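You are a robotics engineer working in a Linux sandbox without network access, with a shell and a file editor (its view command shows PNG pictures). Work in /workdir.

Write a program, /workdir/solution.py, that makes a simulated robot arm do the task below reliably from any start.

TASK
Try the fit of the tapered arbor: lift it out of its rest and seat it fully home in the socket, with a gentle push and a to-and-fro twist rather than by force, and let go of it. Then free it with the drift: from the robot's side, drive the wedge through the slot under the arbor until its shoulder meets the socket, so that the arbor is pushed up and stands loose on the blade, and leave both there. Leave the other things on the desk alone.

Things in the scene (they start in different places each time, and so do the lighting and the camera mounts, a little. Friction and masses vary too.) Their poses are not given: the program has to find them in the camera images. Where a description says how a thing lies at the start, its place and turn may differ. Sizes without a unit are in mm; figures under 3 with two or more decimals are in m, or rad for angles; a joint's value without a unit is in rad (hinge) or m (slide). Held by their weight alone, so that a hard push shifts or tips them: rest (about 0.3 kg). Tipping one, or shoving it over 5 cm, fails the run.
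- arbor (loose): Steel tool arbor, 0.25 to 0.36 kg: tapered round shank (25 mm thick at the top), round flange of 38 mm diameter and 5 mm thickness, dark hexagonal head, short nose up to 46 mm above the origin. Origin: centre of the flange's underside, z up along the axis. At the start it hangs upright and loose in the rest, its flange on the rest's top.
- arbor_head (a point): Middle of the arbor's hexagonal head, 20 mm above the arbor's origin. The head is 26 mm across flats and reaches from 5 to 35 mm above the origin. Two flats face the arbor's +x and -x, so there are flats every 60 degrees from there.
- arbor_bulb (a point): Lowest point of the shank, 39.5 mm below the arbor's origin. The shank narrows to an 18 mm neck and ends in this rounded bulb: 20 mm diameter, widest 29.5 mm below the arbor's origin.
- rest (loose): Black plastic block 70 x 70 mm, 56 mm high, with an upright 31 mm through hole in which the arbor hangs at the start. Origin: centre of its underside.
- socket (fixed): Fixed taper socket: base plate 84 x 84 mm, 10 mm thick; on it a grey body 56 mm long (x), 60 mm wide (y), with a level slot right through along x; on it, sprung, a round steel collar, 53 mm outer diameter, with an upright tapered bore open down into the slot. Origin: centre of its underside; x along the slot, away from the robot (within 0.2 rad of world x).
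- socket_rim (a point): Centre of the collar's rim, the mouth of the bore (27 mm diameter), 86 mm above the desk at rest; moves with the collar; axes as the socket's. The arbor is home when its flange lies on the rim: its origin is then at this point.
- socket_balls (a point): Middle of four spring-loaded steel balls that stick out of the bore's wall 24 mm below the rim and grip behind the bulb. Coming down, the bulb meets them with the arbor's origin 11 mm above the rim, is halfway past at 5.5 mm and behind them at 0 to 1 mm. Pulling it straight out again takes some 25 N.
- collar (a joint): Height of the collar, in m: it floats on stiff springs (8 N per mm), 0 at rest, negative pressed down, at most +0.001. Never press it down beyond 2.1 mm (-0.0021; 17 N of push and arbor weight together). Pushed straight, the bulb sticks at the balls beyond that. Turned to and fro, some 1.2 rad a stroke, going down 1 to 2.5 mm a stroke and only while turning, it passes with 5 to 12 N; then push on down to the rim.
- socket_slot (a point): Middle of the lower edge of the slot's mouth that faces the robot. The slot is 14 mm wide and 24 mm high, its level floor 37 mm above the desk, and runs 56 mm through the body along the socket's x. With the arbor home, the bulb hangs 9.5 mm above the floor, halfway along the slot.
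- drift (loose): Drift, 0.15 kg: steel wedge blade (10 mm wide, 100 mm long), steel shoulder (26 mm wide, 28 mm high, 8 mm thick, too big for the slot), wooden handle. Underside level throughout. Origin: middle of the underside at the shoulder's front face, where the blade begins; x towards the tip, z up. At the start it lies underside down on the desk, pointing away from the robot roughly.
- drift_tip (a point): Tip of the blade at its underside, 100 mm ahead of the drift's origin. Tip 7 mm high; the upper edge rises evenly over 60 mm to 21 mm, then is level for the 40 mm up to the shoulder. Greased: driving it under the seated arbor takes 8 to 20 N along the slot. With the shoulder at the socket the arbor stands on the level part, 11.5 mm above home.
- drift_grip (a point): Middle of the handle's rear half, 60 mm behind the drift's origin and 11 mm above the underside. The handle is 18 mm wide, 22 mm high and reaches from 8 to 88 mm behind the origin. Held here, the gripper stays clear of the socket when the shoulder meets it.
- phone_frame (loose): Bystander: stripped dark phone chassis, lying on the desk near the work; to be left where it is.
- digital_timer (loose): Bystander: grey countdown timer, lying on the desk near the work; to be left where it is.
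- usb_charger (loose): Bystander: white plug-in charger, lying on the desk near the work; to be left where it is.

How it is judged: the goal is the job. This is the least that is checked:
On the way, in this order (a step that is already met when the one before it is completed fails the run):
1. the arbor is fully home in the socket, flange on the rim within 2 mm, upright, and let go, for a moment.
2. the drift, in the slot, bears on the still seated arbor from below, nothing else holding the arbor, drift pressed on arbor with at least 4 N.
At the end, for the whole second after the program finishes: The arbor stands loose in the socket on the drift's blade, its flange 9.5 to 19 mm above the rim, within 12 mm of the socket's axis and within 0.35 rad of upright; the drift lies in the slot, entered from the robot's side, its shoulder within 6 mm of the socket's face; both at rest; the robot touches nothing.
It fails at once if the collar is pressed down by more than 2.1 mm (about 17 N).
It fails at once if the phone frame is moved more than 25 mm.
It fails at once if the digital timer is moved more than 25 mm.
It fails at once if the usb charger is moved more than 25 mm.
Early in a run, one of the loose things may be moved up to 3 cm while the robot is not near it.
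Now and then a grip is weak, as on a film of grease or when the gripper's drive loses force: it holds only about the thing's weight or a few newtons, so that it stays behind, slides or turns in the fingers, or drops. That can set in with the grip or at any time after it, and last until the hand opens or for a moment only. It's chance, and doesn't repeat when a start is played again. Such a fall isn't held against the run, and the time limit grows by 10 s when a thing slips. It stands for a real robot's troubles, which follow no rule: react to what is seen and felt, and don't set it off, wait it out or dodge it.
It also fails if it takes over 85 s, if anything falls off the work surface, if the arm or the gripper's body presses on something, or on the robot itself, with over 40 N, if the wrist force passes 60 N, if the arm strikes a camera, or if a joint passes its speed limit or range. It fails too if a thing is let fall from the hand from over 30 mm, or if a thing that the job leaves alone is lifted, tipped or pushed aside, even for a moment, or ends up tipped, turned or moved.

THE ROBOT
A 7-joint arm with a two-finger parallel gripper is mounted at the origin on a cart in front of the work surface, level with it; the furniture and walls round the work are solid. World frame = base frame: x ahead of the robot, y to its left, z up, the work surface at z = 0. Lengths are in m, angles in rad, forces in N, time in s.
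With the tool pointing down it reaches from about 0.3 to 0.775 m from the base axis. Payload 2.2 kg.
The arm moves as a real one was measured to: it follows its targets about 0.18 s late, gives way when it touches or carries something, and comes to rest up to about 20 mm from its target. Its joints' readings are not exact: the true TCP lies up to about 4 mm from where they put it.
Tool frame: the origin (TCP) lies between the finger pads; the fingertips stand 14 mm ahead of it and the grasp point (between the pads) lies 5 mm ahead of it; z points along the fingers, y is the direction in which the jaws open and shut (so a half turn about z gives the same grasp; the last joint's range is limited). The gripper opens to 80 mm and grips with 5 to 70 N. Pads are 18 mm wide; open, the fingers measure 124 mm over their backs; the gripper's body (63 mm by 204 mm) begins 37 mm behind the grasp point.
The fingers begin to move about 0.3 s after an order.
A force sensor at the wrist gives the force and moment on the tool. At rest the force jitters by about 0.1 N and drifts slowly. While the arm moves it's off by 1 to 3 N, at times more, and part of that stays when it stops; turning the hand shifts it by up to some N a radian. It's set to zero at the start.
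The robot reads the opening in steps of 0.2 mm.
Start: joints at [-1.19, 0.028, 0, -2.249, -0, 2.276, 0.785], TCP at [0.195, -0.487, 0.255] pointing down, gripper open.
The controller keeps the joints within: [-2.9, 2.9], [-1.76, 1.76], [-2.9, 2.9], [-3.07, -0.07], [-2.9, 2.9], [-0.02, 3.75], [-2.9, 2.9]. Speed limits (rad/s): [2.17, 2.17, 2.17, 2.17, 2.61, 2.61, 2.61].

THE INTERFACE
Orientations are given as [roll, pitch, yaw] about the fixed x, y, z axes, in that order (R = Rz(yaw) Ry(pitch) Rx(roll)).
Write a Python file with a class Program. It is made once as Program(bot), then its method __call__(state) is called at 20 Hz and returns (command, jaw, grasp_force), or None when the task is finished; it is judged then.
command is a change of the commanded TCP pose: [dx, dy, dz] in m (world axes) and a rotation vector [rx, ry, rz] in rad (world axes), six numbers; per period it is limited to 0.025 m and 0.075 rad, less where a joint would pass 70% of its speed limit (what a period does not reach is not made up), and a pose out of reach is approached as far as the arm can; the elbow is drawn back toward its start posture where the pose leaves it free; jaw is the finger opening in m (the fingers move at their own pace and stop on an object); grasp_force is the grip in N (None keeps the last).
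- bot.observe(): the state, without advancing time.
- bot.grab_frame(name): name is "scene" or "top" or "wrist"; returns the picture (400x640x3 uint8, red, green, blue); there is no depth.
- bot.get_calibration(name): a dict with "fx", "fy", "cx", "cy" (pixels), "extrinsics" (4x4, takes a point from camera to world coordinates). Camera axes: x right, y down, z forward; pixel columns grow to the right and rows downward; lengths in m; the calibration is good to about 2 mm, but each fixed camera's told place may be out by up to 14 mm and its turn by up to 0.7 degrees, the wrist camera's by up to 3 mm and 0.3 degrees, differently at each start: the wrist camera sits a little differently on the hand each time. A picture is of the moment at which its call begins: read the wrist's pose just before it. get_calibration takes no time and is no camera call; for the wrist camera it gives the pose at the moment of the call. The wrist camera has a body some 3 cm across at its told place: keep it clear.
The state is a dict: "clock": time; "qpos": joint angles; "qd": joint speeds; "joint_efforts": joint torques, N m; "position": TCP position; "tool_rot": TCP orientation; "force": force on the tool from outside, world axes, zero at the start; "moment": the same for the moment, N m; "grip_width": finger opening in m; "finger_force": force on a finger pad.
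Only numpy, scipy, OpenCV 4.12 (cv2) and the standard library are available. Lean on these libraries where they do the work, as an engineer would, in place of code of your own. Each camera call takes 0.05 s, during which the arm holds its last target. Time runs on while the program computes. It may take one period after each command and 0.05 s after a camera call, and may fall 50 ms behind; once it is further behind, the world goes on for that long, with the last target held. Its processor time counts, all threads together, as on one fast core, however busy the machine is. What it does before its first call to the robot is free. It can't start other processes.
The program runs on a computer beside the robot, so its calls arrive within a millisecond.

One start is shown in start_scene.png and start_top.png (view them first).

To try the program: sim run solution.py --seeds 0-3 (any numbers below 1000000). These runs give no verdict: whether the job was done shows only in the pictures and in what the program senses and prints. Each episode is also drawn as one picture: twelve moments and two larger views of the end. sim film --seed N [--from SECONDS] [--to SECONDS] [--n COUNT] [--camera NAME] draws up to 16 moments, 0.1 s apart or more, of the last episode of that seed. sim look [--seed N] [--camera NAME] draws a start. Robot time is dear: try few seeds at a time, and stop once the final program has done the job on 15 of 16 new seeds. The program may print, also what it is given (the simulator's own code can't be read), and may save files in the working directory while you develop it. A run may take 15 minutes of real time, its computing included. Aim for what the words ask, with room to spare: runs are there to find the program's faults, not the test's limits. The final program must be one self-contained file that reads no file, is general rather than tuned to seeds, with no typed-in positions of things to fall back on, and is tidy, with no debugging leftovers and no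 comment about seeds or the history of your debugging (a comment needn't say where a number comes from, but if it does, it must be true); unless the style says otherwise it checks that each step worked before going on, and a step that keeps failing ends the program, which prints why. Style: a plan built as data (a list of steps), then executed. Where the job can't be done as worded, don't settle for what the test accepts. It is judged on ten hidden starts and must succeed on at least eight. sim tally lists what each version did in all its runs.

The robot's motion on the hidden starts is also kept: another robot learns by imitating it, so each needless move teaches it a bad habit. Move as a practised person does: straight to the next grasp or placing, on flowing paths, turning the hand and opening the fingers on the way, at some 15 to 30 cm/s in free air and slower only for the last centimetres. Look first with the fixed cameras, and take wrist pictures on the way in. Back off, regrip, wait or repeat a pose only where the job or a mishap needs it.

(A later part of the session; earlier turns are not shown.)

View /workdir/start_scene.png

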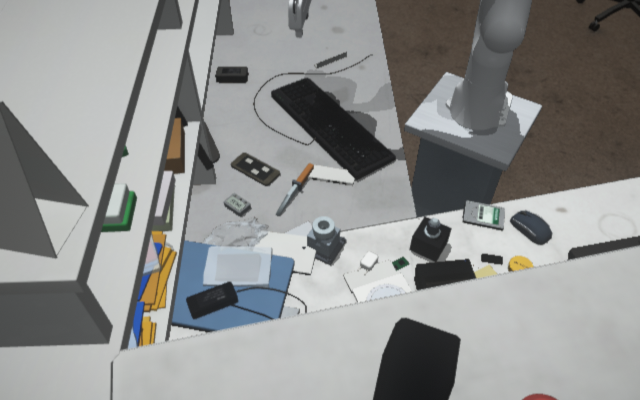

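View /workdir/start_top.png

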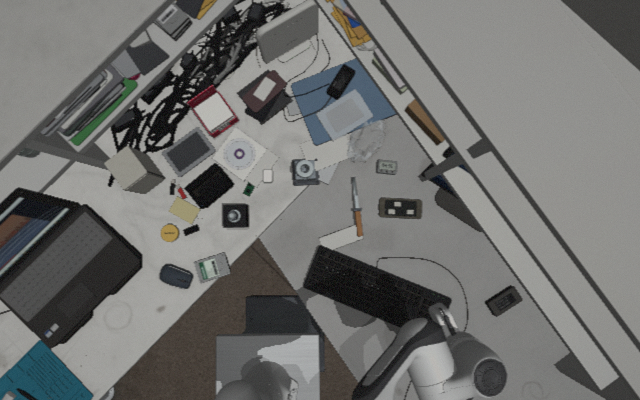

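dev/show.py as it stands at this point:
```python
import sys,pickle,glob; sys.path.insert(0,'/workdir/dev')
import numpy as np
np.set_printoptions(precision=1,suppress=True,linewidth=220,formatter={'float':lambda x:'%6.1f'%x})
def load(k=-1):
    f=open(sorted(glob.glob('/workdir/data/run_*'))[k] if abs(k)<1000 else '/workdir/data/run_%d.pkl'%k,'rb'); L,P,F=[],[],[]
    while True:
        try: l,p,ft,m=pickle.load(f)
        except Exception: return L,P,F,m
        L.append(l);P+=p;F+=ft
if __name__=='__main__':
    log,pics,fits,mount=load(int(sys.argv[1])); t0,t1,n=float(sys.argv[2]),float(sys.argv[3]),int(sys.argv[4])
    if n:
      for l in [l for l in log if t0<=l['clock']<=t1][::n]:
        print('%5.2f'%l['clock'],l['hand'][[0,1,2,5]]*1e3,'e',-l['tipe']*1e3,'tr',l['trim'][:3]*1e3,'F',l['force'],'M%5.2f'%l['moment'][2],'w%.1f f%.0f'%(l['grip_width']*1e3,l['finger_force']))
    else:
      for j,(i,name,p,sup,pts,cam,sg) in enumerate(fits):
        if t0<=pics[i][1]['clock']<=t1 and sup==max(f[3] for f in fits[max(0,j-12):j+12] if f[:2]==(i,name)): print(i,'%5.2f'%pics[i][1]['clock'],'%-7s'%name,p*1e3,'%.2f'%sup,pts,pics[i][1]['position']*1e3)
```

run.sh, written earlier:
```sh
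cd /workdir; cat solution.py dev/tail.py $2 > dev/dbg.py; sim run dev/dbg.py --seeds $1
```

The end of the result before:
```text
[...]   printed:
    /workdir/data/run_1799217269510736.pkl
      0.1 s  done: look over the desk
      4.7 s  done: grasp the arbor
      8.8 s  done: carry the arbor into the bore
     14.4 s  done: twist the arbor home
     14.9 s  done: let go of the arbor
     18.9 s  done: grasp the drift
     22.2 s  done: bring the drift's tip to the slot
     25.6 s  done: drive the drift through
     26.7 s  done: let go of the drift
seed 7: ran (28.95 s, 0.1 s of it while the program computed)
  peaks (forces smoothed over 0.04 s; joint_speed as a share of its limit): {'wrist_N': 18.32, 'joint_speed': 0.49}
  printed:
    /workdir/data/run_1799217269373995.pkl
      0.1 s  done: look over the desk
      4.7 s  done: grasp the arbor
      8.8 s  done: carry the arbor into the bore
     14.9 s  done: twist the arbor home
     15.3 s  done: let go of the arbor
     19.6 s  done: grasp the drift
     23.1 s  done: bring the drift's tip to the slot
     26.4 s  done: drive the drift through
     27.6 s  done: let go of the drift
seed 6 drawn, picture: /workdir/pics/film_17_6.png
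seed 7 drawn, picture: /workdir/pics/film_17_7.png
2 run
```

```bash
cd /workdir && cat > dev/fault.py <<'E'

_Logged = Program
class Program(_Logged):
    """FAULTS: list of (name, trigger(program), kind, duration, spoof); run one after another."""
    def __init__(s, bot):
        super().__init__(bot); s.todo = list(FAULTS); s.on = None
    def __call__(s, st):
        if s.on and s.on[4]:
            st = dict(st, finger_force=70.0)
            if s.on[2] == 'open': st['grip_width'] = s.w0
        c = super().__call__(st)
        if c is None: return c
        step, jaw, f = c
        if not s.on and s.todo and s.todo[0][1](s):
            s.on = s.todo.pop(0); s.t0 = st['clock']; s.w0 = st['grip_width']; print('%5.1f s  FAULT' % s.t0, s.on[0])
            if callable(s.on[2]): s.on[2](s); s.on = None
        if s.on:
            if jaw > 0 or st['clock'] > s.t0 + s.on[3]: s.on = None
            elif s.on[2] == 'open': jaw = s.w0 + 0.004
            else: f = s.on[2]
        return step, jaw, f
def _arb(p): return p.held is not None and abs(p.held[0]) < .015
def _dri(p): return p.held is not None and p.held[0] > .015
def _boom(p):
    def w():
        yield
        raise Setback('injected')
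    p.watcher = w()
E
cat > dev/fa.py <<'E'
FAULTS = [('arbor stays behind', _arb, 'open', 0.7, True),
          ('twist regrip', lambda p: _arb(p) and apart(p.held_pose(), p.socket) < .01 and p.gap() < .0095, _boom, 0, False),
          ('drift droops at lift', _dri, 5.0, 99, True),
          ('weak in drive', lambda p: _dri(p) and p.in_slot(p.held_pose(), 0.015), 5.0, 99, True)]
E
sh dev/run.sh 10 "dev/fault.py dev/fa.py"
```

```text
seed 10: ran (44.05 s, 0.1 s of it while the program computed)
  peaks (forces smoothed over 0.04 s; joint_speed as a share of its limit): {'wrist_N': 20.17, 'joint_speed': 0.5}
  printed:
    /workdir/data/run_1799217354048926.pkl
      0.1 s  done: look over the desk
      4.5 s  done: grasp the arbor
      4.5 s  FAULT arbor stays behind
      5.2 s  setback in 'carry the arbor into the bore': the arbor slides in the fingers
      8.4 s  done: grasp the arbor
     12.6 s  done: carry the arbor into the bore
     13.3 s  FAULT twist regrip
     13.4 s  setback in 'twist the arbor home': injected
     14.7 s  done: grasp the arbor
     20.0 s  done: twist the arbor home
     20.4 s  done: let go of the arbor
     24.1 s  done: grasp the drift
     24.1 s  FAULT drift droops at lift
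     25.9 s  setback in 'bring the drift's tip to the slot': the drift slid or turned in the fingers
     31.7 s  done: grasp the drift
     35.0 s  done: bring the drift's tip to the slot
     36.2 s  FAULT weak in drive
     37.5 s  setback in 'drive the drift through': the drift slid or turned in the fingers
     39.6 s  done: grasp the drift
     41.5 s  done: drive the drift through
     42.7 s  done: let go of the drift
seed 10 drawn, picture: /workdir/pics/film_18_10.png
1 run
```

View /workdir/pics/film_18_10.png

```bash
cd /workdir && python3 dev/show.py -1 4.4 8.5 3; python3 dev/show.py -1 13 20.4 4; python3 dev/show.py -1 4.4 20.5 0; python3 dev/end.py 3
```

```bash
cd /workdir && python3 dev/show.py -1 24 32 3; python3 dev/show.py -1 35.5 43 3; python3 dev/show.py -1 24 43 0 | grep DRIFT
```

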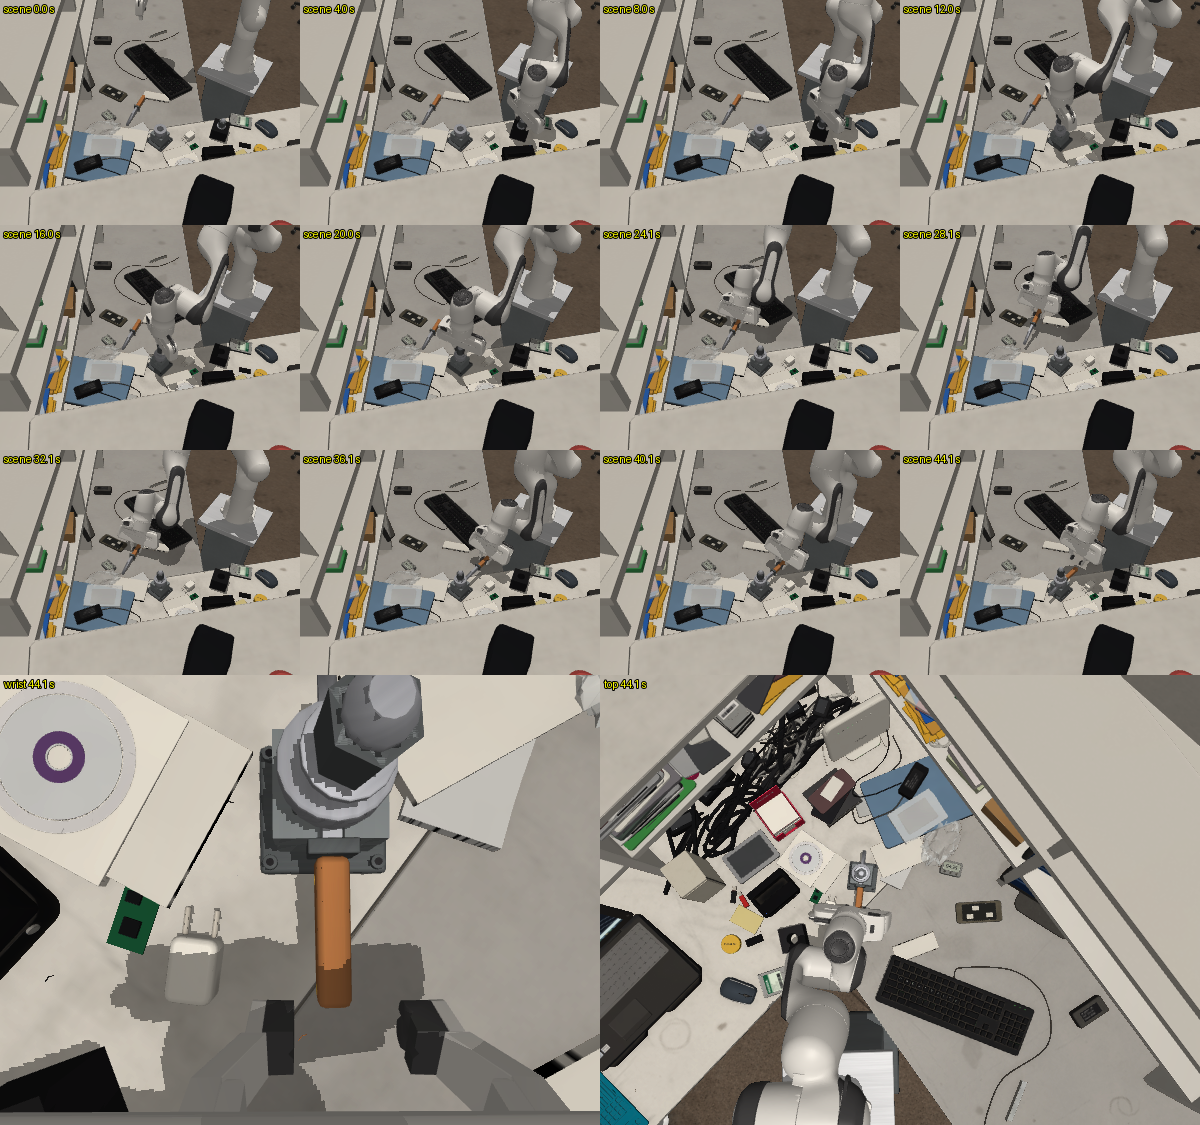

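```text
 4.40 [ 481.4  116.0   75.4 -506.8] e [   1.2    0.7   -0.6   -2.6    0.6   -6.7] tr [   2.0    1.3    1.6] F [   0.2   -1.2    0.2] M 0.04 w39.3 f0
 4.55 [ 480.8  115.8   74.6 -505.4] e [   0.6    0.5   -1.4   -4.4   -1.4   -5.3] tr [   1.7    1.2    2.0] F [  -1.1   -0.1    2.6] M 0.02 w25.7 f70
 4.75 [ 480.2  116.0   74.8 -507.7] e [   0.0    0.7   -1.3   -4.8   -2.1   -7.6] tr [   1.5    1.0    2.6] F [  -0.1   -1.3   -3.2] M 0.05 w25.7 f70
 4.90 [ 479.3  116.2   77.3 -512.9] e [  -0.8    0.8   -0.2   -0.6   -1.1  -12.8] tr [   1.7    0.8    2.9] F [  -0.9   -0.9   -1.1] M 0.04 w25.7 f70
 5.10 [ 482.8  116.1   94.0 -511.2] e [   2.6    0.8    2.1   10.1  -11.9  -11.1] tr [   1.2    0.6    2.2] F [  -0.2   -1.6   -0.9] M 0.04 w25.7 f70
 5.30 [ 482.8  114.4  118.3 -506.0] e [   2.6   -0.8    2.2    2.8   -8.9   -5.9] tr [   0.7    0.6    1.6] F [   0.4   -1.8    0.2] M 0.04 w25.7 f70
 5.45 [ 483.9  113.3  133.5 -503.2] e [   2.5   -0.8    2.9    1.1  -15.4   -2.5] tr [  -0.0    0.8    1.3] F [   0.4   -1.4    0.8] M 0.04 w29.7 f0
 5.60 [ 483.2  114.4  133.1 -499.8] e [   1.8    0.3    4.2   -1.3  -15.2    0.0] tr [  -0.8    0.8   -0.1] F [  -0.1   -0.8    0.6] M 0.03 w29.7 f0
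 5.75 [ 480.3  114.5  126.4 -495.9] e [  -0.9   -0.1    3.2   -9.7   -4.5    0.9] tr [  -0.8    0.7   -1.2] F [  -0.1   -1.2   -0.1] M 0.04 w18.8 f0
 5.90 [ 478.7  114.3  117.4 -491.7] e [  -2.5   -0.7    2.7  -12.6    3.5    0.5] tr [  -0.2    0.9   -1.9] F [  -0.0   -0.7    0.1] M 0.04 w4.1 f0
 6.05 [ 479.9  114.8  110.4 -487.9] e [  -0.0   -0.0   -0.0   -6.1    0.8   -0.5] tr [   1.0    0.5    2.0] F [  -3.3   -1.6    9.4] M 0.03 w0.5 f4
 6.20 [ 480.2  115.1  110.8 -484.7] e [   0.3    0.3    0.4   -4.6    0.0   -0.8] tr [   0.9    0.5    1.9] F [  -0.1   -1.3    0.6] M 0.04 w0.5 f0
 6.35 [ 480.2  114.3  110.6 -482.8] e [   0.3   -0.4    0.2   -1.6    3.8   -0.3] tr [   0.8    0.5    1.8] F [   0.1   -1.1   -0.1] M 0.04 w0.5 f0
 6.50 [ 480.2  113.6  110.4 -482.3] e [   0.4   -1.1    0.0   -1.7    4.2    0.0] tr [   0.7    0.8    1.8] F [  -0.1   -1.0    0.2] M 0.02 w11.3 f0
 6.65 [ 479.9  113.9  110.2 -482.1] e [   0.0   -0.8   -0.3   -2.6    4.5    0.2] tr [   0.7    1.0    1.8] F [  -0.0   -1.1   -0.1] M 0.04 w26.1 f0
 6.80 [ 479.3  114.4  109.8 -481.9] e [  -0.6   -0.3   -0.6   -3.4    5.3    0.4] tr [   0.8    1.1    2.0] F [  -0.0   -1.2    0.1] M 0.04 w41.1 f0
 7.00 [ 479.2  114.7  109.5 -481.9] e [  -0.7   -0.1   -0.9   -3.0    4.7    0.4] tr [   1.1    1.2    2.4] F [  -0.0   -1.1    0.1] M 0.03 w45.9 f0
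 7.20 [ 479.6  114.5  108.4 -482.0] e [  -0.2   -0.3   -0.5   -0.1   -0.8    1.7] tr [   1.3    1.2    2.7] F [   0.2   -1.3   -0.1] M 0.04 w49.7 f0
 7.35 [ 479.4  114.6  103.9 -481.8] e [   0.2   -0.4    1.3    1.5   -2.0    7.5] tr [   1.3    1.3    2.4] F [  -0.2   -1.2    0.9] M 0.04 w49.9 f0
 7.55 [ 478.5  114.5   92.4 -482.5] e [  -0.0   -0.9    2.0    2.1   -0.1   15.1] tr [   1.2    1.5    2.0] F [  -0.5   -1.5    0.1] M 0.05 w49.9 f0
 7.70 [ 477.6  114.2   84.3 -483.0] e [  -0.8   -1.3    0.1    1.9    1.5   16.2] tr [   1.4    1.8    1.5] F [   0.3   -1.6    0.2] M 0.05 w49.9 f0
 7.90 [ 476.6  114.2   76.4 -483.2] e [  -1.7   -1.4   -0.6    1.5    2.4   14.6] tr [   2.0    2.2    1.7] F [  -0.4   -1.5   -0.4] M 0.03 w49.9 f0
 8.05 [ 477.0  114.4   74.6 -484.3] e [  -1.2   -1.3   -1.5    1.2    2.2   12.6] tr [   2.5    2.6    2.1] F [  -0.2   -1.4    0.1] M 0.04 w49.9 f0
 8.20 [ 478.2  114.8   74.8 -486.2] e [   0.1   -0.9   -1.2    1.9    0.7   10.2] tr [   2.7    2.9    2.6] F [  -0.2   -1.0    0.4] M 0.05 w43.8 f0
 8.35 [ 478.9  115.3   75.2 -489.3] e [   0.7   -0.4   -0.8    2.6   -0.4    7.1] tr [   2.5    3.0    2.9] F [   0.0   -1.3    0.5] M 0.04 w29.3 f0
13.00 [ 658.6  -86.6  115.9 -518.3] e [  -0.4    0.2   -2.0    8.4    5.7   10.1] tr [   3.7    0.2   -2.3] F [  -1.1   -2.1   -0.5] M-0.01 w25.7 f70
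13.20 [ 658.4  -87.1  115.6 -308.1] e [  -0.7   -0.6   -2.3   17.1    5.7   -8.2] tr [   3.2    0.1   -4.2] F [  -1.4   -1.7   -0.1] M 0.01 w25.7 f70
13.40 [ 658.4  -87.0  115.3  -41.6] e [  -0.7   -0.9   -2.6   14.7    1.6  -17.7] tr [   3.3   -0.0   -5.9] F [  -0.5   -2.1    0.3] M 0.00 w25.7 f70
13.60 [ 658.5  -87.2  115.4  207.4] e [   0.1   -0.1    0.2   12.3   -2.2  -44.8] tr [   2.0   -0.4    5.1] F [  -0.2   -2.4   -0.5] M 0.07 w25.7 f70
13.80 [ 658.5  -87.1  115.5  277.7] e [   0.1   -0.1    0.3   12.5   -3.4  -19.3] tr [   1.9   -0.3    5.0] F [   0.7   -2.3    0.0] M 0.08 w27.7 f0
14.05 [ 658.5  -86.9  115.5  301.1] e [   0.1    0.1    0.3   11.5   -3.3    4.1] tr [   1.9   -0.3    4.8] F [   1.2   -2.1    0.1] M 0.07 w45.4 f0
14.25 [ 658.6  -86.5  115.5  303.2] e [   0.2    0.6    0.3   11.5   -3.3    6.8] tr [   1.8   -0.4    4.7] F [   1.3   -2.1    0.2] M 0.08 w47.9 f0
14.45 [ 657.8  -87.2  114.9  303.8] e [   0.1    0.3   -0.6    6.9   -0.9   25.9] tr [   1.7   -0.6    4.8] F [   0.9   -2.2   -0.2] M 0.06 w47.9 f0
14.65 [ 656.3  -88.8  115.1  296.2] e [  -0.7   -0.9   -0.7   -0.2    1.9   38.3] tr [   1.9   -0.5    5.2] F [   1.0   -1.8   -0.2] M 0.06 w29.3 f0
14.90 [ 656.0  -88.3  115.3  281.1] e [  -1.0   -0.4   -0.5   -5.5    3.1   25.3] tr [   2.5    0.1    3.7] F [   1.4   -1.3   -0.7] M 0.11 w25.7 f69
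15.10 [ 655.9  -88.0  115.1  215.7] e [  -0.9   -0.5   -0.6   -7.0    2.8   -2.3] tr [   2.9    0.5    2.4] F [   1.6   -1.7    0.7] M 0.15 w25.7 f69
15.30 [ 655.8  -87.4  114.8   25.1] e [  -0.6   -1.0   -0.6   -7.1    0.3    1.3] tr [   2.6    0.9    1.6] F [  -1.2   -2.0    1.1] M 0.16 w25.7 f69
15.50 [ 655.6  -86.5  114.6 -235.2] e [  -0.9   -0.5   -0.7   -8.9   -1.3   15.1] tr [   2.0    1.3    1.1] F [  -0.5   -1.3    2.0] M 0.15 w25.7 f69
15.70 [ 655.4  -85.6  114.7 -494.2] e [  -1.3    0.0   -0.6   -8.7   -3.6   27.4] tr [   1.8    1.5   -0.1] F [  -0.5   -2.3    1.4] M 0.10 w25.7 f69
15.95 [ 655.3  -85.2  114.8 -589.0] e [  -1.4    0.3   -0.5   -8.6   -5.1   20.3] tr [   2.2    1.5   -0.5] F [   0.4   -1.7    0.9] M 0.08 w25.7 f69
16.15 [ 655.2  -85.7  114.5 -464.4] e [  -1.4   -0.0   -0.8   -3.8   -2.0  -24.6] tr [   2.5    1.1   -1.2] F [   1.0   -3.0    2.8] M-0.06 w25.7 f69
16.35 [ 655.1  -87.0  114.2 -210.8] e [  -1.4   -1.0   -1.1    4.2   -0.4  -46.9] tr [   3.1    1.2   -2.4] F [   1.1   -3.1    3.0] M-0.05 w25.7 f69
16.55 [ 655.2  -87.8  114.4   63.7] e [  -1.2   -1.5   -0.9    3.4   -2.6  -48.4] tr [   4.2    1.4   -4.1] F [   2.7   -3.3    1.8] M-0.06 w25.7 f69
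16.75 [ 655.5  -88.4  114.8  340.3] e [  -0.9   -1.8   -0.5   -0.9   -3.8  -47.9] tr [   5.8    1.4   -7.2] F [   4.4   -4.2    1.0] M-0.03 w25.7 f69
16.95 [ 656.0  -88.9  114.5  544.2] e [  -0.5   -1.9   -0.8   -2.9   -5.4  -73.1] tr [   7.7    1.4  -10.2] F [   4.6   -4.5    1.8] M 0.01 w25.7 f69
17.20 [ 656.1  -89.1  114.2  528.6] e [  -0.3   -2.2   -1.1   -2.6   -5.5   22.4] tr [   8.8    1.5  -11.2] F [   2.0   -2.7    4.1] M 0.19 w25.7 f69
17.40 [ 655.9  -88.5  113.4  318.2] e [  -0.5   -1.9   -1.9    0.5   -5.0   16.3] tr [   8.7    1.9  -12.1] F [   0.1   -4.0    7.8] M 0.21 w25.7 f69
17.60 [ 655.8  -87.6  112.7   52.3] e [  -0.7   -1.4   -2.6    1.6   -3.4   26.4] tr [   7.9    2.1  -11.9] F [  -2.3   -3.5    6.5] M 0.22 w25.7 f69
17.80 [ 655.7  -86.7  112.6 -222.8] e [  -0.9   -0.8   -2.7    3.4   -1.7   27.4] tr [   6.3    2.2  -12.6] F [  -2.3   -2.4    5.2] M 0.24 w25.7 f69
18.00 [ 655.5  -85.7  112.1 -483.0] e [  -1.3   -0.2   -3.2    3.9   -0.3   38.5] tr [   5.3    2.3  -13.6] F [  -2.0   -2.0    5.4] M 0.19 w25.7 f69
18.25 [ 655.5  -85.3  111.8 -578.8] e [  -1.4    0.2   -3.5    1.5   -0.7   30.4] tr [   4.4    2.2  -13.9] F [  -1.3   -2.3    4.9] M 0.08 w25.7 f69
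18.45 [ 655.3  -85.6  111.5 -459.1] e [  -1.4    0.1   -3.8   -0.2   -0.7  -19.2] tr [   4.1    1.9  -14.6] F [  -0.5   -3.2    6.0] M-0.15 w25.7 f69
18.65 [ 655.0  -86.1  110.7 -205.0] e [  -1.5   -0.2   -4.6   -1.5    0.3  -41.2] tr [   4.7    1.5  -15.5] F [   1.7   -3.3    5.0] M-0.13 w25.7 f69
18.85 [ 655.1  -86.9  110.1   69.6] e [  -1.3   -0.6   -5.2   -2.6    0.2  -42.5] tr [   6.2    1.4  -17.4] F [   3.6   -3.2    3.1] M-0.10 w25.7 f69
19.05 [ 655.7  -87.6  109.0  345.9] e [  -0.7   -0.9   -6.3   -5.3    0.9  -42.2] tr [   7.8    1.2  -18.6] F [   3.8   -3.0    4.2] M-0.07 w25.7 f69
19.25 [ 656.5  -88.2  107.6  550.8] e [  -0.0   -1.2   -7.7   -4.0    1.3  -66.5] tr [   8.6    1.0  -19.1] F [   3.0   -4.0    4.8] M-0.00 w25.7 f69
19.50 [ 656.5  -88.5  107.1  538.8] e [   0.0   -1.6   -8.2   -2.8    1.0   10.0] tr [   9.3    1.1  -18.7] F [   2.4   -3.3    4.5] M 0.20 w25.7 f69
19.75 [ 656.3  -88.1  104.9  282.1] e [  -0.1   -1.6  -10.4    2.6    1.3   49.3] tr [  10.1    1.6  -19.0] F [   0.9   -3.2    4.4] M 0.23 w25.7 f69
19.95 [ 656.3  -87.4  104.5   78.2] e [  -0.2   -1.2  -10.8    0.8    2.7   34.8] tr [   9.2    1.7  -16.0] F [  -1.9   -3.5    7.4] M 0.22 w25.7 f69
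20.20 [ 656.2  -87.3  105.4  -47.8] e [  -0.1    0.0    0.9    0.5    3.2   38.3] tr [   1.9   -0.4    4.5] F [  -1.4   -1.0    2.4] M 0.20 w25.7 f69
20.40 [ 656.2  -87.6  105.4  -77.5] e [  -0.1   -0.3    0.9    4.1    3.0   10.5] tr [   1.9   -0.3    4.1] F [   0.8   -1.8   -0.0] M 0.06 w31.8 f0
8  4.60 ARBOR   [  -1.1   -0.3  -18.5    0.0    1.3    0.5] 0.56 363 [ 480.8  115.8   79.6]
9  4.90 ARBOR   [  -1.2   -0.4  -21.0    0.0    1.3    1.7] 0.55 400 [ 479.3  116.2   82.3]
10  5.20 ARBOR   [  -0.7   -0.8  -40.3    0.0    1.3   -9.6] 0.25 268 [ 482.8  115.5  110.0]
11  6.80 ARBOR   [ 478.3  115.5   56.1   -4.0   -0.9 -500.0] 0.67 449 [ 479.3  114.4  114.8]
12  7.10 ARBOR   [ 478.3  115.5   56.1   -4.1   -0.8 -498.7] 0.67 449 [ 479.4  114.6  114.4]
13  7.40 ARBOR   [ 478.2  115.7   56.1   -4.1   -0.6 -496.4] 0.64 445 [ 479.3  114.6  106.5]
14  7.70 ARBOR   [ 478.0  116.0   56.1   -4.0   -0.9 -497.6] 0.65 446 [ 477.6  114.2   89.3]
15  8.45 ARBOR   [  -1.3   -0.3  -19.2    0.0    0.6  -14.2] 0.55 361 [ 479.0  115.6   80.3]
16  8.75 ARBOR   [  -1.3   -0.3  -19.3    0.0    0.6  -20.3] 0.55 362 [ 479.5  116.0   81.9]
17  9.05 ARBOR   [  -1.3   -0.3  -19.2    0.0    0.6  -21.3] 0.52 363 [ 480.3  116.5  105.4]
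18  9.35 ARBOR   [  -1.3   -0.3  -19.2    0.0    0.6  -23.1] 0.52 363 [ 484.3  110.0  144.5]
19  9.65 ARBOR   [  -1.3   -0.3  -19.3    0.0    0.6  -21.6] 0.52 362 [ 508.1   84.5  163.1]
20  9.95 ARBOR   [  -1.3   -0.3  -19.3    0.0    0.6  -20.0] 0.48 362 [ 543.4   44.4  168.8]
21 10.25 ARBOR   [  -1.4   -0.3  -19.4    0.0    0.6  -19.2] 0.47 362 [ 580.3    5.4  171.5]
22 10.55 ARBOR   [  -1.3   -0.3  -19.4    0.0    0.6  -20.3] 0.46 365 [ 616.4  -33.0  176.8]
22 10.55 SOCKET  [ 656.4  -88.8    0.6   -5.7   -2.6 -174.3] 0.76 351 [ 616.4  -33.0  176.8]
23 10.85 ARBOR   [  -1.4   -0.3  -19.4    0.0    0.6  -21.7] 0.44 365 [ 647.8  -66.1  180.0]
23 10.85 SOCKET  [ 657.1  -88.6    0.2  -11.3   -2.4 -174.6] 0.62 337 [ 647.8  -66.1  180.0]
24 11.15 ARBOR   [  -1.4   -0.3  -19.4    0.0    0.6  -22.5] 0.46 365 [ 662.1  -79.6  176.4]
24 11.15 SOCKET  [ 657.4  -88.2    0.5  -10.2   -0.7 -177.1] 0.53 335 [ 662.1  -79.6  176.4]
25 11.45 ARBOR   [  -1.4   -0.3  -19.4    0.0    0.6  -22.9] 0.44 362 [ 659.2  -85.1  167.6]
25 11.45 SOCKET  [ 657.6  -88.1    0.4   -8.4   -0.3 -177.8] 0.54 328 [ 659.2  -85.1  167.6]
26 11.75 ARBOR   [  -1.3   -0.3  -19.4    0.0    0.6  -21.7] 0.43 363 [ 657.6  -88.3  158.4]
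26 11.75 SOCKET  [ 657.6  -87.9    0.4   -9.9    0.0 -176.1] 0.51 312 [ 657.6  -88.3  158.4]
27 12.05 ARBOR   [  -1.3   -0.3  -19.4    0.0    0.6  -20.0] 0.45 364 [ 658.0  -88.5  148.3]
27 12.05 SOCKET  [ 657.6  -87.6    0.5   -9.6   -0.1 -175.3] 0.50 306 [ 658.0  -88.5  148.3]
28 12.35 ARBOR   [  -1.3   -0.3  -19.3    0.0    0.6  -20.3] 0.42 364 [ 658.6  -87.9  138.8]
28 12.35 SOCKET  [ 657.7  -87.2    0.6   -9.5    0.0 -176.0] 0.49 299 [ 658.6  -87.9  138.8]
29 13.95 ARBOR   [ 657.5  -87.5   96.6    5.0   -0.4  282.8] 0.45 104 [ 658.5  -87.0  120.5]
29 13.95 ARBOR   [ 657.1  -87.8   95.8    9.7   -7.6  256.9] 0.49 427 [ 658.5  -87.0  120.5]
30 14.70 ARBOR   [   1.5   -0.2  -18.9    0.0   -3.5   -6.7] 0.34 392 [ 656.0  -88.7  120.3]
31 15.80 ARBOR   [   1.4   -0.3  -19.0    0.0   -3.5   -7.8] 0.34 381 [ 655.3  -85.2  119.8]
32 17.00 ARBOR   [   1.4   -0.2  -19.0    0.0   -3.5   -9.7] 0.37 382 [ 656.1  -88.9  119.4]
33 18.10 ARBOR   [   1.5   -0.3  -18.9    0.0   -3.5  -10.1] 0.36 380 [ 655.5  -85.4  116.9]
34 19.25 ARBOR   [   1.4   -0.2  -19.0    0.0   -3.5  -14.2] 0.40 382 [ 656.5  -88.2  112.6]
35 19.60 ARBOR   [   1.4   -0.2  -18.9    0.0   -3.5  -13.7] 0.38 380 [ 656.1  -88.8  111.1]
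36 20.05 DRIFT   [ 575.1 -279.6    0.0    0.0    0.0  169.1] 0.65 280 [ 656.3  -87.1  109.5]
37 20.45 ARBOR   [ 657.3  -87.2   86.4    0.0    0.0  -76.0] 0.46 434 [ 656.1  -88.2  110.4]
37 20.45 SOCKET  [ 657.3  -86.7   -0.3    0.0    0.0 -176.0] 0.37 284 [ 656.1  -88.2  110.4]
   bulb centre [   1.3   -0.5   68.1] clear of blade top by 0.3 -3 socket 0.66 | drift [   0.2   -0.2   -0.7   -0.1  -16.8  -10.8] 0.73 | arbor [  -3.4   -0.4   11.2 -113.7 -113.6] 0.66
   bulb centre [   0.9   -0.5   68.0] clear of blade top by 0.1 -2 socket 0.62 | drift [   0.3    0.7   -0.7   -0.5  -19.5   -8.3] 0.76 | arbor [  -2.8    1.4   11.2 -104.3  -93.8] 0.68
   bulb centre [   0.7    0.2   68.0] clear of blade top by -1.2 -1 socket 0.63 | drift [   0.5   -0.6   -0.2   -2.7  -48.8   15.8] 0.78 | arbor [  -3.1   -2.4   11.2  -84.6 -129.9] 0.68
```

```text
24.00 [ 528.8 -295.3   14.8  161.8] e [   0.6   -0.7   -0.1   -3.1   -3.5   11.9] tr [   2.5   -1.6    3.9] F [   1.4   -1.8   -0.3] M 0.09 w24.3 f0
24.20 [ 529.0 -296.0   15.5  165.6] e [   0.5    0.6    1.3   -4.8   -5.1   15.6] tr [   2.2   -1.7    3.5] F [   1.2   -1.9   -1.8] M 0.10 w17.9 f70
24.35 [ 529.1 -296.3   15.9  165.9] e [   0.7    0.4    1.7   -4.8   -6.2   15.9] tr [   2.0   -1.8    2.9] F [   1.3   -2.1   -1.8] M 0.09 w17.9 f70
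24.55 [ 530.3 -296.4   20.5  158.2] e [   2.1   -0.8    1.3   -3.5  -12.1    8.2] tr [   1.4   -1.7    2.3] F [   1.4   -2.2   -2.3] M 0.09 w17.9 f70
24.70 [ 530.0 -296.3   28.8  151.9] e [   2.0   -2.1    1.4   -8.0  -14.9    2.1] tr [   0.8   -1.4    2.2] F [   1.4   -2.7   -1.6] M 0.07 w17.9 f70
24.90 [ 526.7 -286.7   43.0  138.1] e [   2.7   -1.5   -3.5   -5.7  -12.8    5.4] tr [   0.3   -1.1    2.8] F [   2.0   -2.6   -1.8] M 0.05 w17.9 f70
25.10 [ 517.3 -264.1   54.8   98.5] e [   2.4    0.2   -1.9   10.5   -3.9    5.0] tr [  -0.1   -1.2    3.2] F [   1.6   -1.8   -2.2] M 0.07 w17.9 f70
25.25 [ 508.7 -243.8   61.9   64.5] e [   4.1   -2.9   -1.3   10.8   -0.1   14.8] tr [  -0.7   -0.9    3.5] F [   0.9   -3.2   -1.8] M 0.07 w17.9 f70
25.45 [ 495.3 -209.3   69.9    4.4] e [   4.1   -0.8   -1.5    7.7    1.8   10.7] tr [  -1.1   -0.8    3.6] F [   1.3   -1.7   -1.3] M 0.12 w17.9 f70
25.60 [ 485.4 -185.9   76.5  -38.7] e [   2.0    2.5   -0.9    7.3    4.5    1.4] tr [  -1.8   -0.8    3.9] F [   1.5   -3.1   -2.0] M 0.10 w17.9 f70
25.80 [ 471.4 -153.8   87.1  -94.4] e [   3.7   -1.0   -3.0    5.1    8.1   12.0] tr [  -2.2   -0.7    4.2] F [   0.8   -2.0   -1.0] M 0.09 w17.9 f70
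26.00 [ 460.3 -124.0   96.1 -143.3] e [   1.7    1.8   -2.1    1.5   10.4    3.7] tr [  -2.6   -0.9    4.6] F [   0.8   -1.9   -1.8] M 0.06 w17.9 f70
26.15 [ 456.4 -106.0  101.7 -153.7] e [   0.0    7.0    1.7   -1.6    5.3    6.9] tr [  -2.9   -2.0    4.6] F [   1.4    0.0   -1.4] M 0.20 w17.9 f70
26.30 [ 455.1 -112.1  102.5 -153.8] e [  -2.4    2.1    3.0  -10.5    2.0    2.6] tr [  -2.4   -3.1    3.7] F [   0.4   -1.6   -1.7] M 0.10 w17.9 f70
26.45 [ 458.9 -130.2  102.0 -126.9] e [  -4.1   -2.8    3.7  -25.7   -5.2    5.8] tr [  -1.9   -2.9    3.2] F [  -0.1   -0.9   -1.2] M 0.12 w17.9 f70
26.60 [ 467.1 -155.8  100.0 -102.4] e [  -6.4   -4.7    1.3  -19.3   -3.3  -14.3] tr [  -1.4   -2.6    3.0] F [   1.7   -1.6   -2.2] M 0.08 w17.9 f70
26.75 [ 477.6 -185.2   98.9  -72.7] e [  -7.6   -6.9   -0.5   -6.1    2.4  -34.5] tr [  -0.7   -2.2    3.0] F [   1.0   -1.7   -1.4] M 0.07 w17.9 f70
26.90 [ 489.2 -215.6   99.5  -24.6] e [  -7.4   -8.1   -0.3   -2.5    4.4  -36.3] tr [  -0.1   -1.7    3.0] F [   1.5   -2.5   -2.3] M 0.09 w17.9 f70
27.05 [ 501.4 -244.1  100.2   29.0] e [  -6.5   -6.7    0.4   -1.3    4.6  -32.8] tr [   0.5   -1.3    3.0] F [   1.4   -2.8   -0.7] M 0.07 w17.9 f70
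27.20 [ 512.6 -269.4  100.3   77.6] e [  -6.1   -3.7    0.7    0.4    3.0  -31.8] tr [   1.1   -0.9    2.9] F [   1.8   -2.4   -1.1] M 0.06 w17.9 f70
27.35 [ 520.8 -286.8   99.1  109.6] e [  -5.0   -2.4    0.2    2.4   -1.0  -31.3] tr [   2.3   -0.5    2.8] F [   1.8   -2.9   -1.6] M 0.04 w17.9 f70
27.50 [ 526.7 -293.8   97.8  126.6] e [  -1.4   -2.7   -0.5    4.5   -5.4  -23.6] tr [   3.2    0.1    3.0] F [   1.9   -2.1   -1.5] M 0.08 w17.9 f70
27.65 [ 529.4 -295.3   97.2  137.8] e [   1.1   -2.4   -0.8    4.9   -6.8  -12.7] tr [   3.0    0.8    3.2] F [   1.2   -2.0   -1.7] M 0.08 w17.9 f70
27.80 [ 529.5 -294.9   95.9  145.4] e [   1.0   -0.9   -0.7    4.7   -6.1   -5.0] tr [   2.6    1.2    3.5] F [   1.4   -1.9   -1.2] M 0.08 w17.9 f70
27.95 [ 528.9 -292.9   91.8  150.1] e [   0.2    2.2    0.6    9.3   -2.9   -0.4] tr [   2.5    0.9    3.4] F [   1.4   -2.0   -1.9] M 0.09 w17.9 f70
28.10 [ 527.7 -291.5   84.7  152.3] e [  -1.2    4.3    0.9   15.2    4.6    1.8] tr [   2.7    0.2    3.2] F [   1.5   -2.2   -1.9] M 0.11 w17.9 f70
28.25 [ 527.5 -291.6   76.1  152.7] e [  -1.5    4.1    1.0   14.3    6.6    2.2] tr [   3.1   -0.7    2.9] F [   1.5   -1.8   -1.2] M 0.09 w17.9 f70
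28.40 [ 527.8 -292.2   66.5  152.0] e [  -1.1    3.2    0.7   10.4    4.5    1.6] tr [   3.4   -1.4    2.7] F [   1.3   -1.4   -2.2] M 0.08 w17.9 f70
28.55 [ 528.0 -292.8   56.7  151.0] e [  -0.7    2.2    0.2    8.1    2.7    0.5] tr [   3.7   -1.9    2.6] F [   1.7   -1.8   -1.0] M 0.10 w17.9 f70
28.70 [ 528.5 -293.7   48.0  150.2] e [  -0.2    1.0    0.9    5.3    0.4   -0.2] tr [   3.7   -2.2    2.4] F [   1.2   -1.8   -1.5] M 0.09 w17.9 f70
28.85 [ 528.7 -294.3   39.5  149.4] e [   0.1    0.3    1.4    4.0   -0.2   -1.0] tr [   3.7   -2.3    2.0] F [   1.3   -2.3   -1.4] M 0.09 w17.9 f70
29.00 [ 528.7 -294.4   30.4  148.6] e [   0.1   -0.0    1.4    3.5   -0.3   -1.9] tr [   3.7   -2.4    1.6] F [   1.5   -1.9   -1.1] M 0.09 w17.9 f70
29.15 [ 528.7 -294.4   22.0  147.7] e [   0.1   -0.1    1.3    3.8   -0.6   -2.8] tr [   3.7   -2.3    1.2] F [   1.3   -1.9   -1.4] M 0.09 w17.9 f70
29.30 [ 529.1 -294.4   19.1  148.0] e [   0.6   -0.2    3.7    2.2   -2.2   -2.5] tr [   3.5   -2.3    0.4] F [  -1.0   -1.2    2.8] M 0.21 w17.9 f70
29.45 [ 529.2 -294.4   19.1  148.4] e [   0.6   -0.2    4.7    1.8   -2.0   -2.1] tr [   3.3   -2.2   -1.2] F [  -2.7   -0.4    6.0] M 0.31 w17.9 f70
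29.60 [ 529.2 -294.5   19.1  149.2] e [   0.6   -0.2    4.7    0.9   -2.0   -1.2] tr [   3.1   -2.2   -2.8] F [  -3.2   -0.1    7.0] M 0.32 w17.9 f70
29.75 [ 529.2 -294.4   18.9  150.8] e [   0.6   -0.0    4.5   -0.6   -1.6    0.3] tr [   2.9   -2.2   -4.4] F [  -2.8   -0.2    7.0] M 0.32 w17.9 f70
29.90 [ 529.3 -294.4   18.8  152.1] e [   0.7    0.1    4.4   -2.1   -1.3    1.6] tr [   2.7   -2.2   -5.9] F [  -2.5   -0.2    7.1] M 0.31 w17.9 f70
30.05 [ 529.3 -294.4   18.6  152.9] e [   0.7    0.2    4.2   -3.3   -1.3    2.5] tr [   2.4   -2.2   -7.4] F [  -2.0   -0.4    7.4] M 0.28 w17.9 f70
30.20 [ 529.4 -294.4   18.2  153.4] e [   0.8    0.2    3.8   -4.3   -2.2    2.9] tr [   2.1   -2.3   -8.8] F [  -1.3   -0.5    7.2] M 0.26 w17.9 f70
30.35 [ 529.6 -294.3   17.2  153.2] e [   1.0    0.2    3.0   -4.1   -2.6    2.7] tr [   1.8   -2.3   -9.9] F [  -0.9   -0.6    7.1] M 0.25 w17.9 f70
30.50 [ 529.7 -294.3   16.5  152.8] e [   0.0   -0.0   -0.0   -3.5   -2.7    2.4] tr [   2.7   -0.3    2.9] F [  -4.1    1.1   11.3] M 0.41 w17.5 f70
30.65 [ 529.8 -294.3   16.6  153.1] e [   0.1   -0.0    0.1   -3.8   -2.8    2.6] tr [   2.7   -0.3    2.8] F [  -0.2   -1.4    2.6] M 0.17 w17.5 f70
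30.80 [ 529.8 -294.3   16.6  153.1] e [   0.1    0.0    0.1   -3.8   -2.8    2.7] tr [   2.7   -0.3    2.8] F [   1.0   -1.9   -0.3] M 0.11 w19.7 f0
30.95 [ 529.9 -294.1   16.6  153.5] e [   0.2    0.2    0.1   -3.8   -2.8    3.0] tr [   2.6   -0.3    2.7] F [   1.3   -1.9   -0.1] M 0.10 w33.4 f0
31.15 [ 530.0 -294.0   16.6  153.7] e [   0.3    0.3    0.1   -3.8   -2.8    3.3] tr [   2.5   -0.4    2.7] F [   1.4   -2.0    0.2] M 0.08 w37.9 f0
31.30 [ 530.0 -294.0   16.6  153.7] e [   0.4    0.4    0.2   -3.8   -3.2    3.3] tr [   2.3   -0.5    2.6] F [   1.3   -1.9    0.1] M 0.08 w39.7 f0
31.45 [ 530.0 -294.0   16.6  153.7] e [   1.0    0.6    0.8   -3.9   -5.2    3.3] tr [   2.1   -0.6    2.4] F [   1.3   -1.9    0.0] M 0.09 w37.9 f0
31.60 [ 529.9 -294.2   16.5  153.6] e [   1.5    0.7    1.3   -4.1   -7.0    3.1] tr [   1.6   -0.8    2.0] F [   1.3   -2.0   -0.1] M 0.09 w24.3 f0
31.80 [ 529.7 -294.4   16.4  153.5] e [   1.5    0.7    2.3   -4.4   -7.0    3.0] tr [   0.9   -1.0    1.1] F [   1.8   -2.0    1.2] M 0.05 w17.5 f70
31.95 [ 529.7 -294.4   16.5  153.5] e [   1.5    0.6    2.1   -4.5   -7.0    3.1] tr [   0.4   -1.2    0.3] F [   1.8   -1.8   -0.8] M 0.09 w17.5 f70
35.50 [ 480.5  -52.2   62.4 -166.0] e [   0.6    0.1    1.3   -2.2   -4.8   -0.4] tr [   3.6    1.6    3.8] F [   0.8   -1.7   -1.5] M 0.08 w17.5 f70
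35.65 [ 483.1  -52.8   62.6 -165.4] e [   0.3    0.0    2.2   -2.7   -7.8    0.3] tr [   3.6    1.6    3.2] F [   0.9   -1.8   -1.5] M 0.08 w17.5 f70
35.85 [ 488.5  -53.9   62.0 -165.4] e [  -1.1   -0.1    2.5   -3.8  -13.1    0.3] tr [   3.8    1.6    2.1] F [   0.7   -2.2   -1.9] M 0.09 w17.5 f70
36.05 [ 494.9  -54.7   59.8 -165.4] e [  -0.3    0.3   -1.2   -2.1   -9.8    0.2] tr [   4.0    1.6    1.9] F [   1.1   -2.0   -1.6] M 0.09 w17.5 f70
36.20 [ 500.1  -55.4   58.0 -165.5] e [  -0.6    0.3   -1.5   -0.8   -7.6   -0.2] tr [   4.2    1.5    2.0] F [   0.9   -1.1   -1.0] M 0.08 w17.5 f70
36.40 [ 508.0  -56.9   54.4 -165.8] e [  -0.4    0.2   -2.4    0.3   -4.2   -0.7] tr [   4.2    1.4    1.2] F [   1.1   -1.8   -1.8] M 0.08 w17.9 f70
36.55 [ 514.2  -58.0   53.0 -165.6] e [   0.9   -0.1   -2.9    0.3   -5.5   -0.6] tr [   4.3    1.3    0.4] F [   0.3   -1.7   -0.9] M 0.06 w17.9 f70
36.75 [ 523.0  -59.4   52.3 -165.8] e [  -0.1    0.1   -3.2    1.0   -4.3   -0.8] tr [   4.0    1.2   -0.1] F [  -0.5   -1.9   -0.1] M 0.09 w17.9 f70
36.95 [ 525.1  -60.0   49.6 -165.6] e [  -4.9    0.7   -5.9    1.2    9.2   -0.6] tr [   5.2    1.0   -0.3] F [  -5.4   -1.1    1.1] M 0.07 w17.9 f70
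37.10 [ 527.8  -60.4   48.4 -165.7] e [  -7.8    1.2   -7.2    1.4   15.7   -0.7] tr [   7.6    0.6   -0.4] F [  -6.8   -1.0    1.0] M 0.05 w17.9 f70
37.30 [ 540.6  -62.5   48.7 -166.4] e [  -1.8    0.3   -6.8    2.5   12.2   -1.4] tr [   9.0    0.3   -0.5] F [  -7.2   -0.6    1.6] M 0.06 w17.9 f70
37.45 [ 548.7  -63.9   48.6 -165.9] e [  -0.0   -0.0   -0.0    2.6    8.5   -0.9] tr [   4.7    1.5    3.4] F [  -6.4   -0.5    1.7] M 0.05 w17.9 f70
37.65 [ 552.6  -64.5   48.3 -166.6] e [   3.9   -0.6   -0.3    2.7   -1.6   -1.6] tr [   3.0    1.7    3.5] F [  -3.6   -1.6    3.5] M 0.01 w17.5 f70
37.80 [ 552.6  -64.4   48.8 -167.0] e [   3.9   -0.5    0.2    2.3   -6.7   -1.9] tr [   1.7    1.9    3.5] F [   2.1   -2.4   -0.9] M-0.01 w17.5 f70
37.95 [ 551.0  -63.7   48.0 -165.2] e [   2.3    0.2   -0.6    2.0   -4.4   -0.1] tr [   0.6    1.9    3.6] F [   1.0   -1.3   -0.5] M 0.06 w28.4 f0
38.15 [ 548.5  -63.5   47.8 -164.4] e [  -0.2    0.4   -0.8    1.3   -1.6    0.6] tr [   0.4    1.8    4.0] F [   0.5   -2.0   -0.3] M 0.07 w37.9 f0
38.30 [ 547.9  -63.6   48.8 -164.5] e [  -0.8    0.2    0.1    0.7   -2.0    0.6] tr [   0.6    1.7    4.1] F [   0.8   -1.7   -0.6] M 0.08 w39.3 f0
38.50 [ 545.7  -63.4   49.7 -164.8] e [  -0.4    0.1    0.9    0.3   -0.5    0.3] tr [   1.0    1.6    3.7] F [   0.6   -1.8   -0.5] M 0.08 w40.0 f0
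38.70 [ 540.6  -62.8   49.9 -164.6] e [   0.2   -0.1    0.7   -2.0   -2.1    0.7] tr [   1.1    1.6    3.4] F [   1.0   -2.3   -1.0] M 0.09 w40.0 f0
38.85 [ 535.4  -62.3   49.6 -164.0] e [   1.5   -0.5   -0.1   -4.0    0.7    1.2] tr [   0.7    1.7    3.3] F [   0.5   -1.6   -0.1] M 0.07 w40.0 f0
39.05 [ 528.6  -61.2   50.2 -163.7] e [   1.3   -0.3   -0.4   -5.1    0.8    1.6] tr [   0.2    1.8    3.5] F [   0.7   -1.6   -0.5] M 0.07 w40.0 f0
39.20 [ 525.8  -60.4   51.4 -163.9] e [   0.4    0.1    0.0   -4.3    0.0    1.9] tr [  -0.1    1.8    3.6] F [   0.5   -1.8   -0.1] M 0.08 w40.0 f0
39.35 [ 524.7  -59.5   52.3 -162.7] e [  -0.2    0.8    0.5   -4.0   -1.8    2.3] tr [  -0.1    1.7    3.4] F [   0.8   -1.6   -0.3] M 0.08 w40.0 f0
39.50 [ 524.0  -59.2   52.9 -161.0] e [  -1.0    1.2    1.5   -4.0    1.1    2.1] tr [   0.2    1.4    3.0] F [   0.7   -1.6   -0.3] M 0.08 w29.1 f0
39.65 [ 523.8  -59.8   52.8 -160.8] e [  -1.3    0.6    1.5   -3.7    2.9    1.4] tr [   0.6    1.2    2.6] F [  -0.0   -1.5    0.0] M 0.12 w17.5 f70
39.85 [ 523.7  -59.9   52.2 -159.7] e [  -1.5    0.6    0.8   -3.3    1.6    2.5] tr [   1.2    1.0    2.7] F [  -2.1   -1.3    1.4] M 0.10 w17.5 f70
40.05 [ 524.2  -59.5   51.9 -163.2] e [  -5.4    1.5   -1.1   -0.7   -4.7    0.5] tr [   2.7    0.6    2.9] F [  -6.8   -0.7    3.3] M 0.06 w17.5 f70
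40.20 [ 527.2  -59.4   52.0 -167.7] e [ -10.5    2.7   -3.4    2.7   -9.4   -1.8] tr [   5.5   -0.1    4.2] F [ -14.0   -0.2    8.0] M-0.03 w17.5 f70
40.40 [ 535.2  -60.5   53.9 -171.4] e [ -11.2    2.9   -2.8    6.6    9.2   -4.3] tr [   9.9   -1.1    6.0] F [ -16.8    0.3    6.4] M 0.02 w17.5 f70
40.55 [ 543.2  -62.2   54.8 -170.6] e [  -6.4    1.8   -1.9    7.2   26.1   -3.6] tr [  12.8   -1.8    6.3] F [ -15.5    0.9    1.8] M 0.06 w17.5 f70
40.75 [ 559.1  -65.5   55.8 -168.5] e [   3.5   -0.5   -0.7    6.1   12.0   -1.4] tr [  12.6   -2.0    6.3] F [  -8.5   -0.2    0.3] M 0.09 w17.5 f70
40.95 [ 575.5  -69.3   56.3 -167.7] e [  14.3   -3.3   -0.3    4.2  -12.9   -0.7] tr [   7.7   -1.2    5.5] F [   0.4   -1.4   -2.6] M 0.11 w17.5 f70
41.10 [ 577.2  -70.0   55.5 -167.0] e [   9.6   -3.0   -1.1    3.1  -20.3    0.0] tr [   4.2   -0.5    4.9] F [   0.5   -1.8   -1.1] M 0.12 w17.5 f70
41.30 [ 577.6  -70.0   55.5 -167.5] e [  -1.3   -1.1   -1.7    2.5  -18.9   -0.4] tr [   3.2   -0.1    4.5] F [  -0.7   -1.7   -0.1] M 0.09 w17.5 f70
41.45 [ 579.7  -70.2   56.2 -167.9] e [  -4.7   -0.3   -1.4    2.4  -12.2   -0.9] tr [   4.6   -0.2    4.1] F [  -1.3   -1.8   -0.8] M 0.06 w17.5 f70
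41.65 [ 579.9  -70.4   55.8 -167.3] e [  -0.0   -0.0    0.0    1.5    0.5   -0.3] tr [   0.4    1.8    3.4] F [  -8.6   -0.8    5.1] M 0.07 w17.5 f70
41.80 [ 579.8  -70.3   55.9 -167.1] e [  -0.1    0.0    0.0    0.6    1.6   -0.1] tr [   0.4    1.8    3.4] F [  -3.5   -1.6    2.7] M 0.08 w17.5 f70
41.95 [ 579.8  -70.1   55.8 -167.3] e [  -0.1    0.3    0.0    0.5    2.4   -0.2] tr [   0.5    1.8    3.4] F [   0.8   -2.0   -0.5] M 0.08 w23.8 f0
42.10 [ 579.9  -69.7   55.8 -167.4] e [  -0.0    0.6    0.0    0.8    2.4   -0.4] tr [   0.5    1.6    3.4] F [   0.7   -2.0   -0.6] M 0.08 w36.3 f0
42.25 [ 579.7  -69.9   57.1 -167.0] e [   0.1    0.4    0.4   -0.3    1.1    0.1] tr [   0.5    1.5    3.3] F [   1.2   -1.8   -1.1] M 0.10 w37.9 f0
42.40 [ 577.4  -69.9   66.7 -166.2] e [   1.4   -0.2    0.7   -2.1   -7.7    0.9] tr [   0.3    1.5    3.2] F [   0.1   -2.1   -0.8] M 0.08 w37.9 f0
42.55 [ 572.8  -68.9   84.5 -165.6] e [   5.0   -0.6   -3.1   -2.1  -15.0    1.5] tr [  -0.1    1.5    3.4] F [   0.8   -2.3    0.1] M 0.09 w37.9 f0
42.70 [ 566.6  -67.6  101.7 -166.0] e [   4.0   -0.1    0.3   -0.2  -11.2    1.1] tr [  -0.9    1.6    3.9] F [   0.9   -2.2   -0.2] M 0.08 w37.9 f0
45 24.10 DRIFT   [  39.4   -0.2  -34.0    0.0  404.9   -0.5] 0.72 335 [ 527.1 -295.9   19.9]
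46 24.40 DRIFT   [  39.3   -0.2  -34.2    0.0  410.3   -0.5] 0.75 350 [ 527.5 -296.5   20.8]
47 24.70 DRIFT   [  39.3   -0.2  -34.2    0.0  410.1   -0.5] 0.75 352 [ 528.0 -296.6   33.3]
48 25.00 DRIFT   [  39.3   -0.2  -34.2    0.0  410.7   -0.5] 0.76 352 [ 520.8 -277.3   53.4]
49 25.30 DRIFT   [  39.3   -0.2  -34.2    0.0  408.8   -0.5] 0.78 351 [ 503.6 -236.3   68.6]
50 25.60 DRIFT   [  39.3   -0.2  -34.1    0.0  407.1   -0.5] 0.76 352 [ 483.4 -185.8   81.1]
51 25.90 DRIFT   [  26.9   -0.2  -46.9   -0.1  655.5   -0.5] 0.69 228 [ 463.6 -139.1   96.7]
52 30.95 DRIFT   [ 577.7 -287.4   -0.9    0.0   -0.0  150.5] 0.74 392 [ 528.0 -294.4   21.2]
53 31.70 DRIFT   [  37.8   -0.3  -34.8    0.0  407.0   -2.1] 0.70 349 [ 527.7 -294.6   21.0]
54 32.00 DRIFT   [  37.8   -0.3  -34.9    0.0  406.3   -2.1] 0.72 347 [ 527.8 -294.7   21.2]
55 32.30 DRIFT   [  37.8   -0.3  -34.9    0.0  406.7   -2.1] 0.73 346 [ 527.3 -295.2   31.3]
56 32.60 DRIFT   [  37.9   -0.3  -34.9    0.0  404.2   -2.1] 0.70 347 [ 520.5 -278.2   53.8]
57 32.90 DRIFT   [  37.9   -0.3  -35.0    0.0  402.1   -2.1] 0.74 347 [ 503.6 -238.1   72.2]
58 33.20 DRIFT   [  37.9   -0.3  -34.9    0.0  401.8   -2.1] 0.75 348 [ 484.0 -186.3   84.9]
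59 33.50 DRIFT   [  37.8   -0.3  -34.7    0.0  405.9   -2.1] 0.75 348 [ 464.2 -138.2   97.8]
60 33.80 DRIFT   [  37.8   -0.3  -34.6    0.0  407.2   -2.1] 0.73 346 [ 456.5  -96.1  104.9]
61 34.10 DRIFT   [  37.8   -0.3  -34.5    0.0  407.4   -2.1] 0.75 347 [ 459.0  -72.3   97.9]
62 34.40 DRIFT   [  37.8   -0.3  -34.5    0.0  408.4   -2.1] 0.75 346 [ 464.8  -58.4   84.0]
63 34.70 DRIFT   [  37.9   -0.3  -34.5    0.0  406.4   -2.1] 0.75 336 [ 471.8  -53.5   72.1]
64 35.05 DRIFT   [  37.9   -0.3  -34.4    0.0  408.3   -2.1] 0.73 346 [ 475.6  -51.8   66.4]
65 35.35 DRIFT   [  37.9   -0.3  -34.5    0.0  407.2   -2.1] 0.73 336 [ 477.0  -51.5   66.4]
66 35.65 DRIFT   [  37.9   -0.3  -34.4    0.0  407.7   -2.1] 0.73 347 [ 481.1  -52.4   67.2]
67 35.95 DRIFT   [  37.9   -0.3  -34.5    0.0  408.1   -2.1] 0.73 346 [ 489.3  -53.9   65.6]
68 36.25 DRIFT   [  37.4   -0.3  -35.1    0.0  417.3   -2.1] 0.72 354 [ 499.9  -55.4   61.7]
69 36.55 DRIFT   [  37.7   -0.3  -34.8    0.0  411.0   -2.1] 0.74 345 [ 512.2  -57.7   57.6]
70 36.85 DRIFT   [  38.0   -0.3  -33.9    0.0  395.9   -2.1] 0.72 338 [ 522.3  -59.4   55.6]
71 37.15 DRIFT   [  41.9   -0.3  -33.5    0.0  361.1   -2.1] 0.57 341 [ 528.4  -60.5   53.0]
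72 37.45 DRIFT   [  25.8   -0.2  -26.6   -0.0  352.0   -2.1] 0.44 179 [ 546.8  -63.6   53.2]
73 38.00 DRIFT   [ 574.2  -68.8   35.2   -0.0  -15.0 -165.9] 0.73 261 [ 548.4  -63.2   52.3]
74 38.30 DRIFT   [ 574.1  -68.8   35.0   -0.0  -14.9 -164.6] 0.72 266 [ 546.1  -63.3   53.4]
75 38.60 DRIFT   [ 574.2  -68.6   36.3    0.0   -5.8 -166.4] 0.69 269 [ 541.9  -62.8   54.6]
76 38.90 DRIFT   [ 574.9  -68.6   36.9    0.0  -31.2 -162.2] 0.71 280 [ 531.7  -61.7   54.2]
77 39.65 DRIFT   [  40.0   -0.2  -36.4    0.0  397.1   -0.3] 0.69 325 [ 521.8  -59.4   57.3]
78 39.95 DRIFT   [  40.0   -0.2  -36.3    0.0  400.6   -0.3] 0.76 314 [ 521.8  -59.4   56.8]
79 40.25 DRIFT   [  40.7   -0.2  -35.1    0.0  372.4   -0.3] 0.71 309 [ 526.7  -59.2   56.7]
80 40.55 DRIFT   [  41.1   -0.2  -34.9    0.0  363.5   -0.3] 0.77 294 [ 541.4  -61.9   59.4]
81 40.85 DRIFT   [  41.1   -0.2  -36.4    0.0  365.3   -0.3] 0.69 216 [ 567.0  -67.2   61.6]
82 41.15 DRIFT   [  41.2   -0.2  -36.1    0.0  368.8   -0.3] 0.60 188 [ 575.3  -69.7   60.1]
83 41.45 DRIFT   [  41.2   -0.2  -35.9    0.0  365.5   -0.3] 0.61 198 [ 577.9  -69.9   60.9]
84 42.70 DRIFT   [ 630.3  -78.9   37.6   -0.0  -55.7 -145.6] 0.75 205 [ 564.8  -67.2  106.3]
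```

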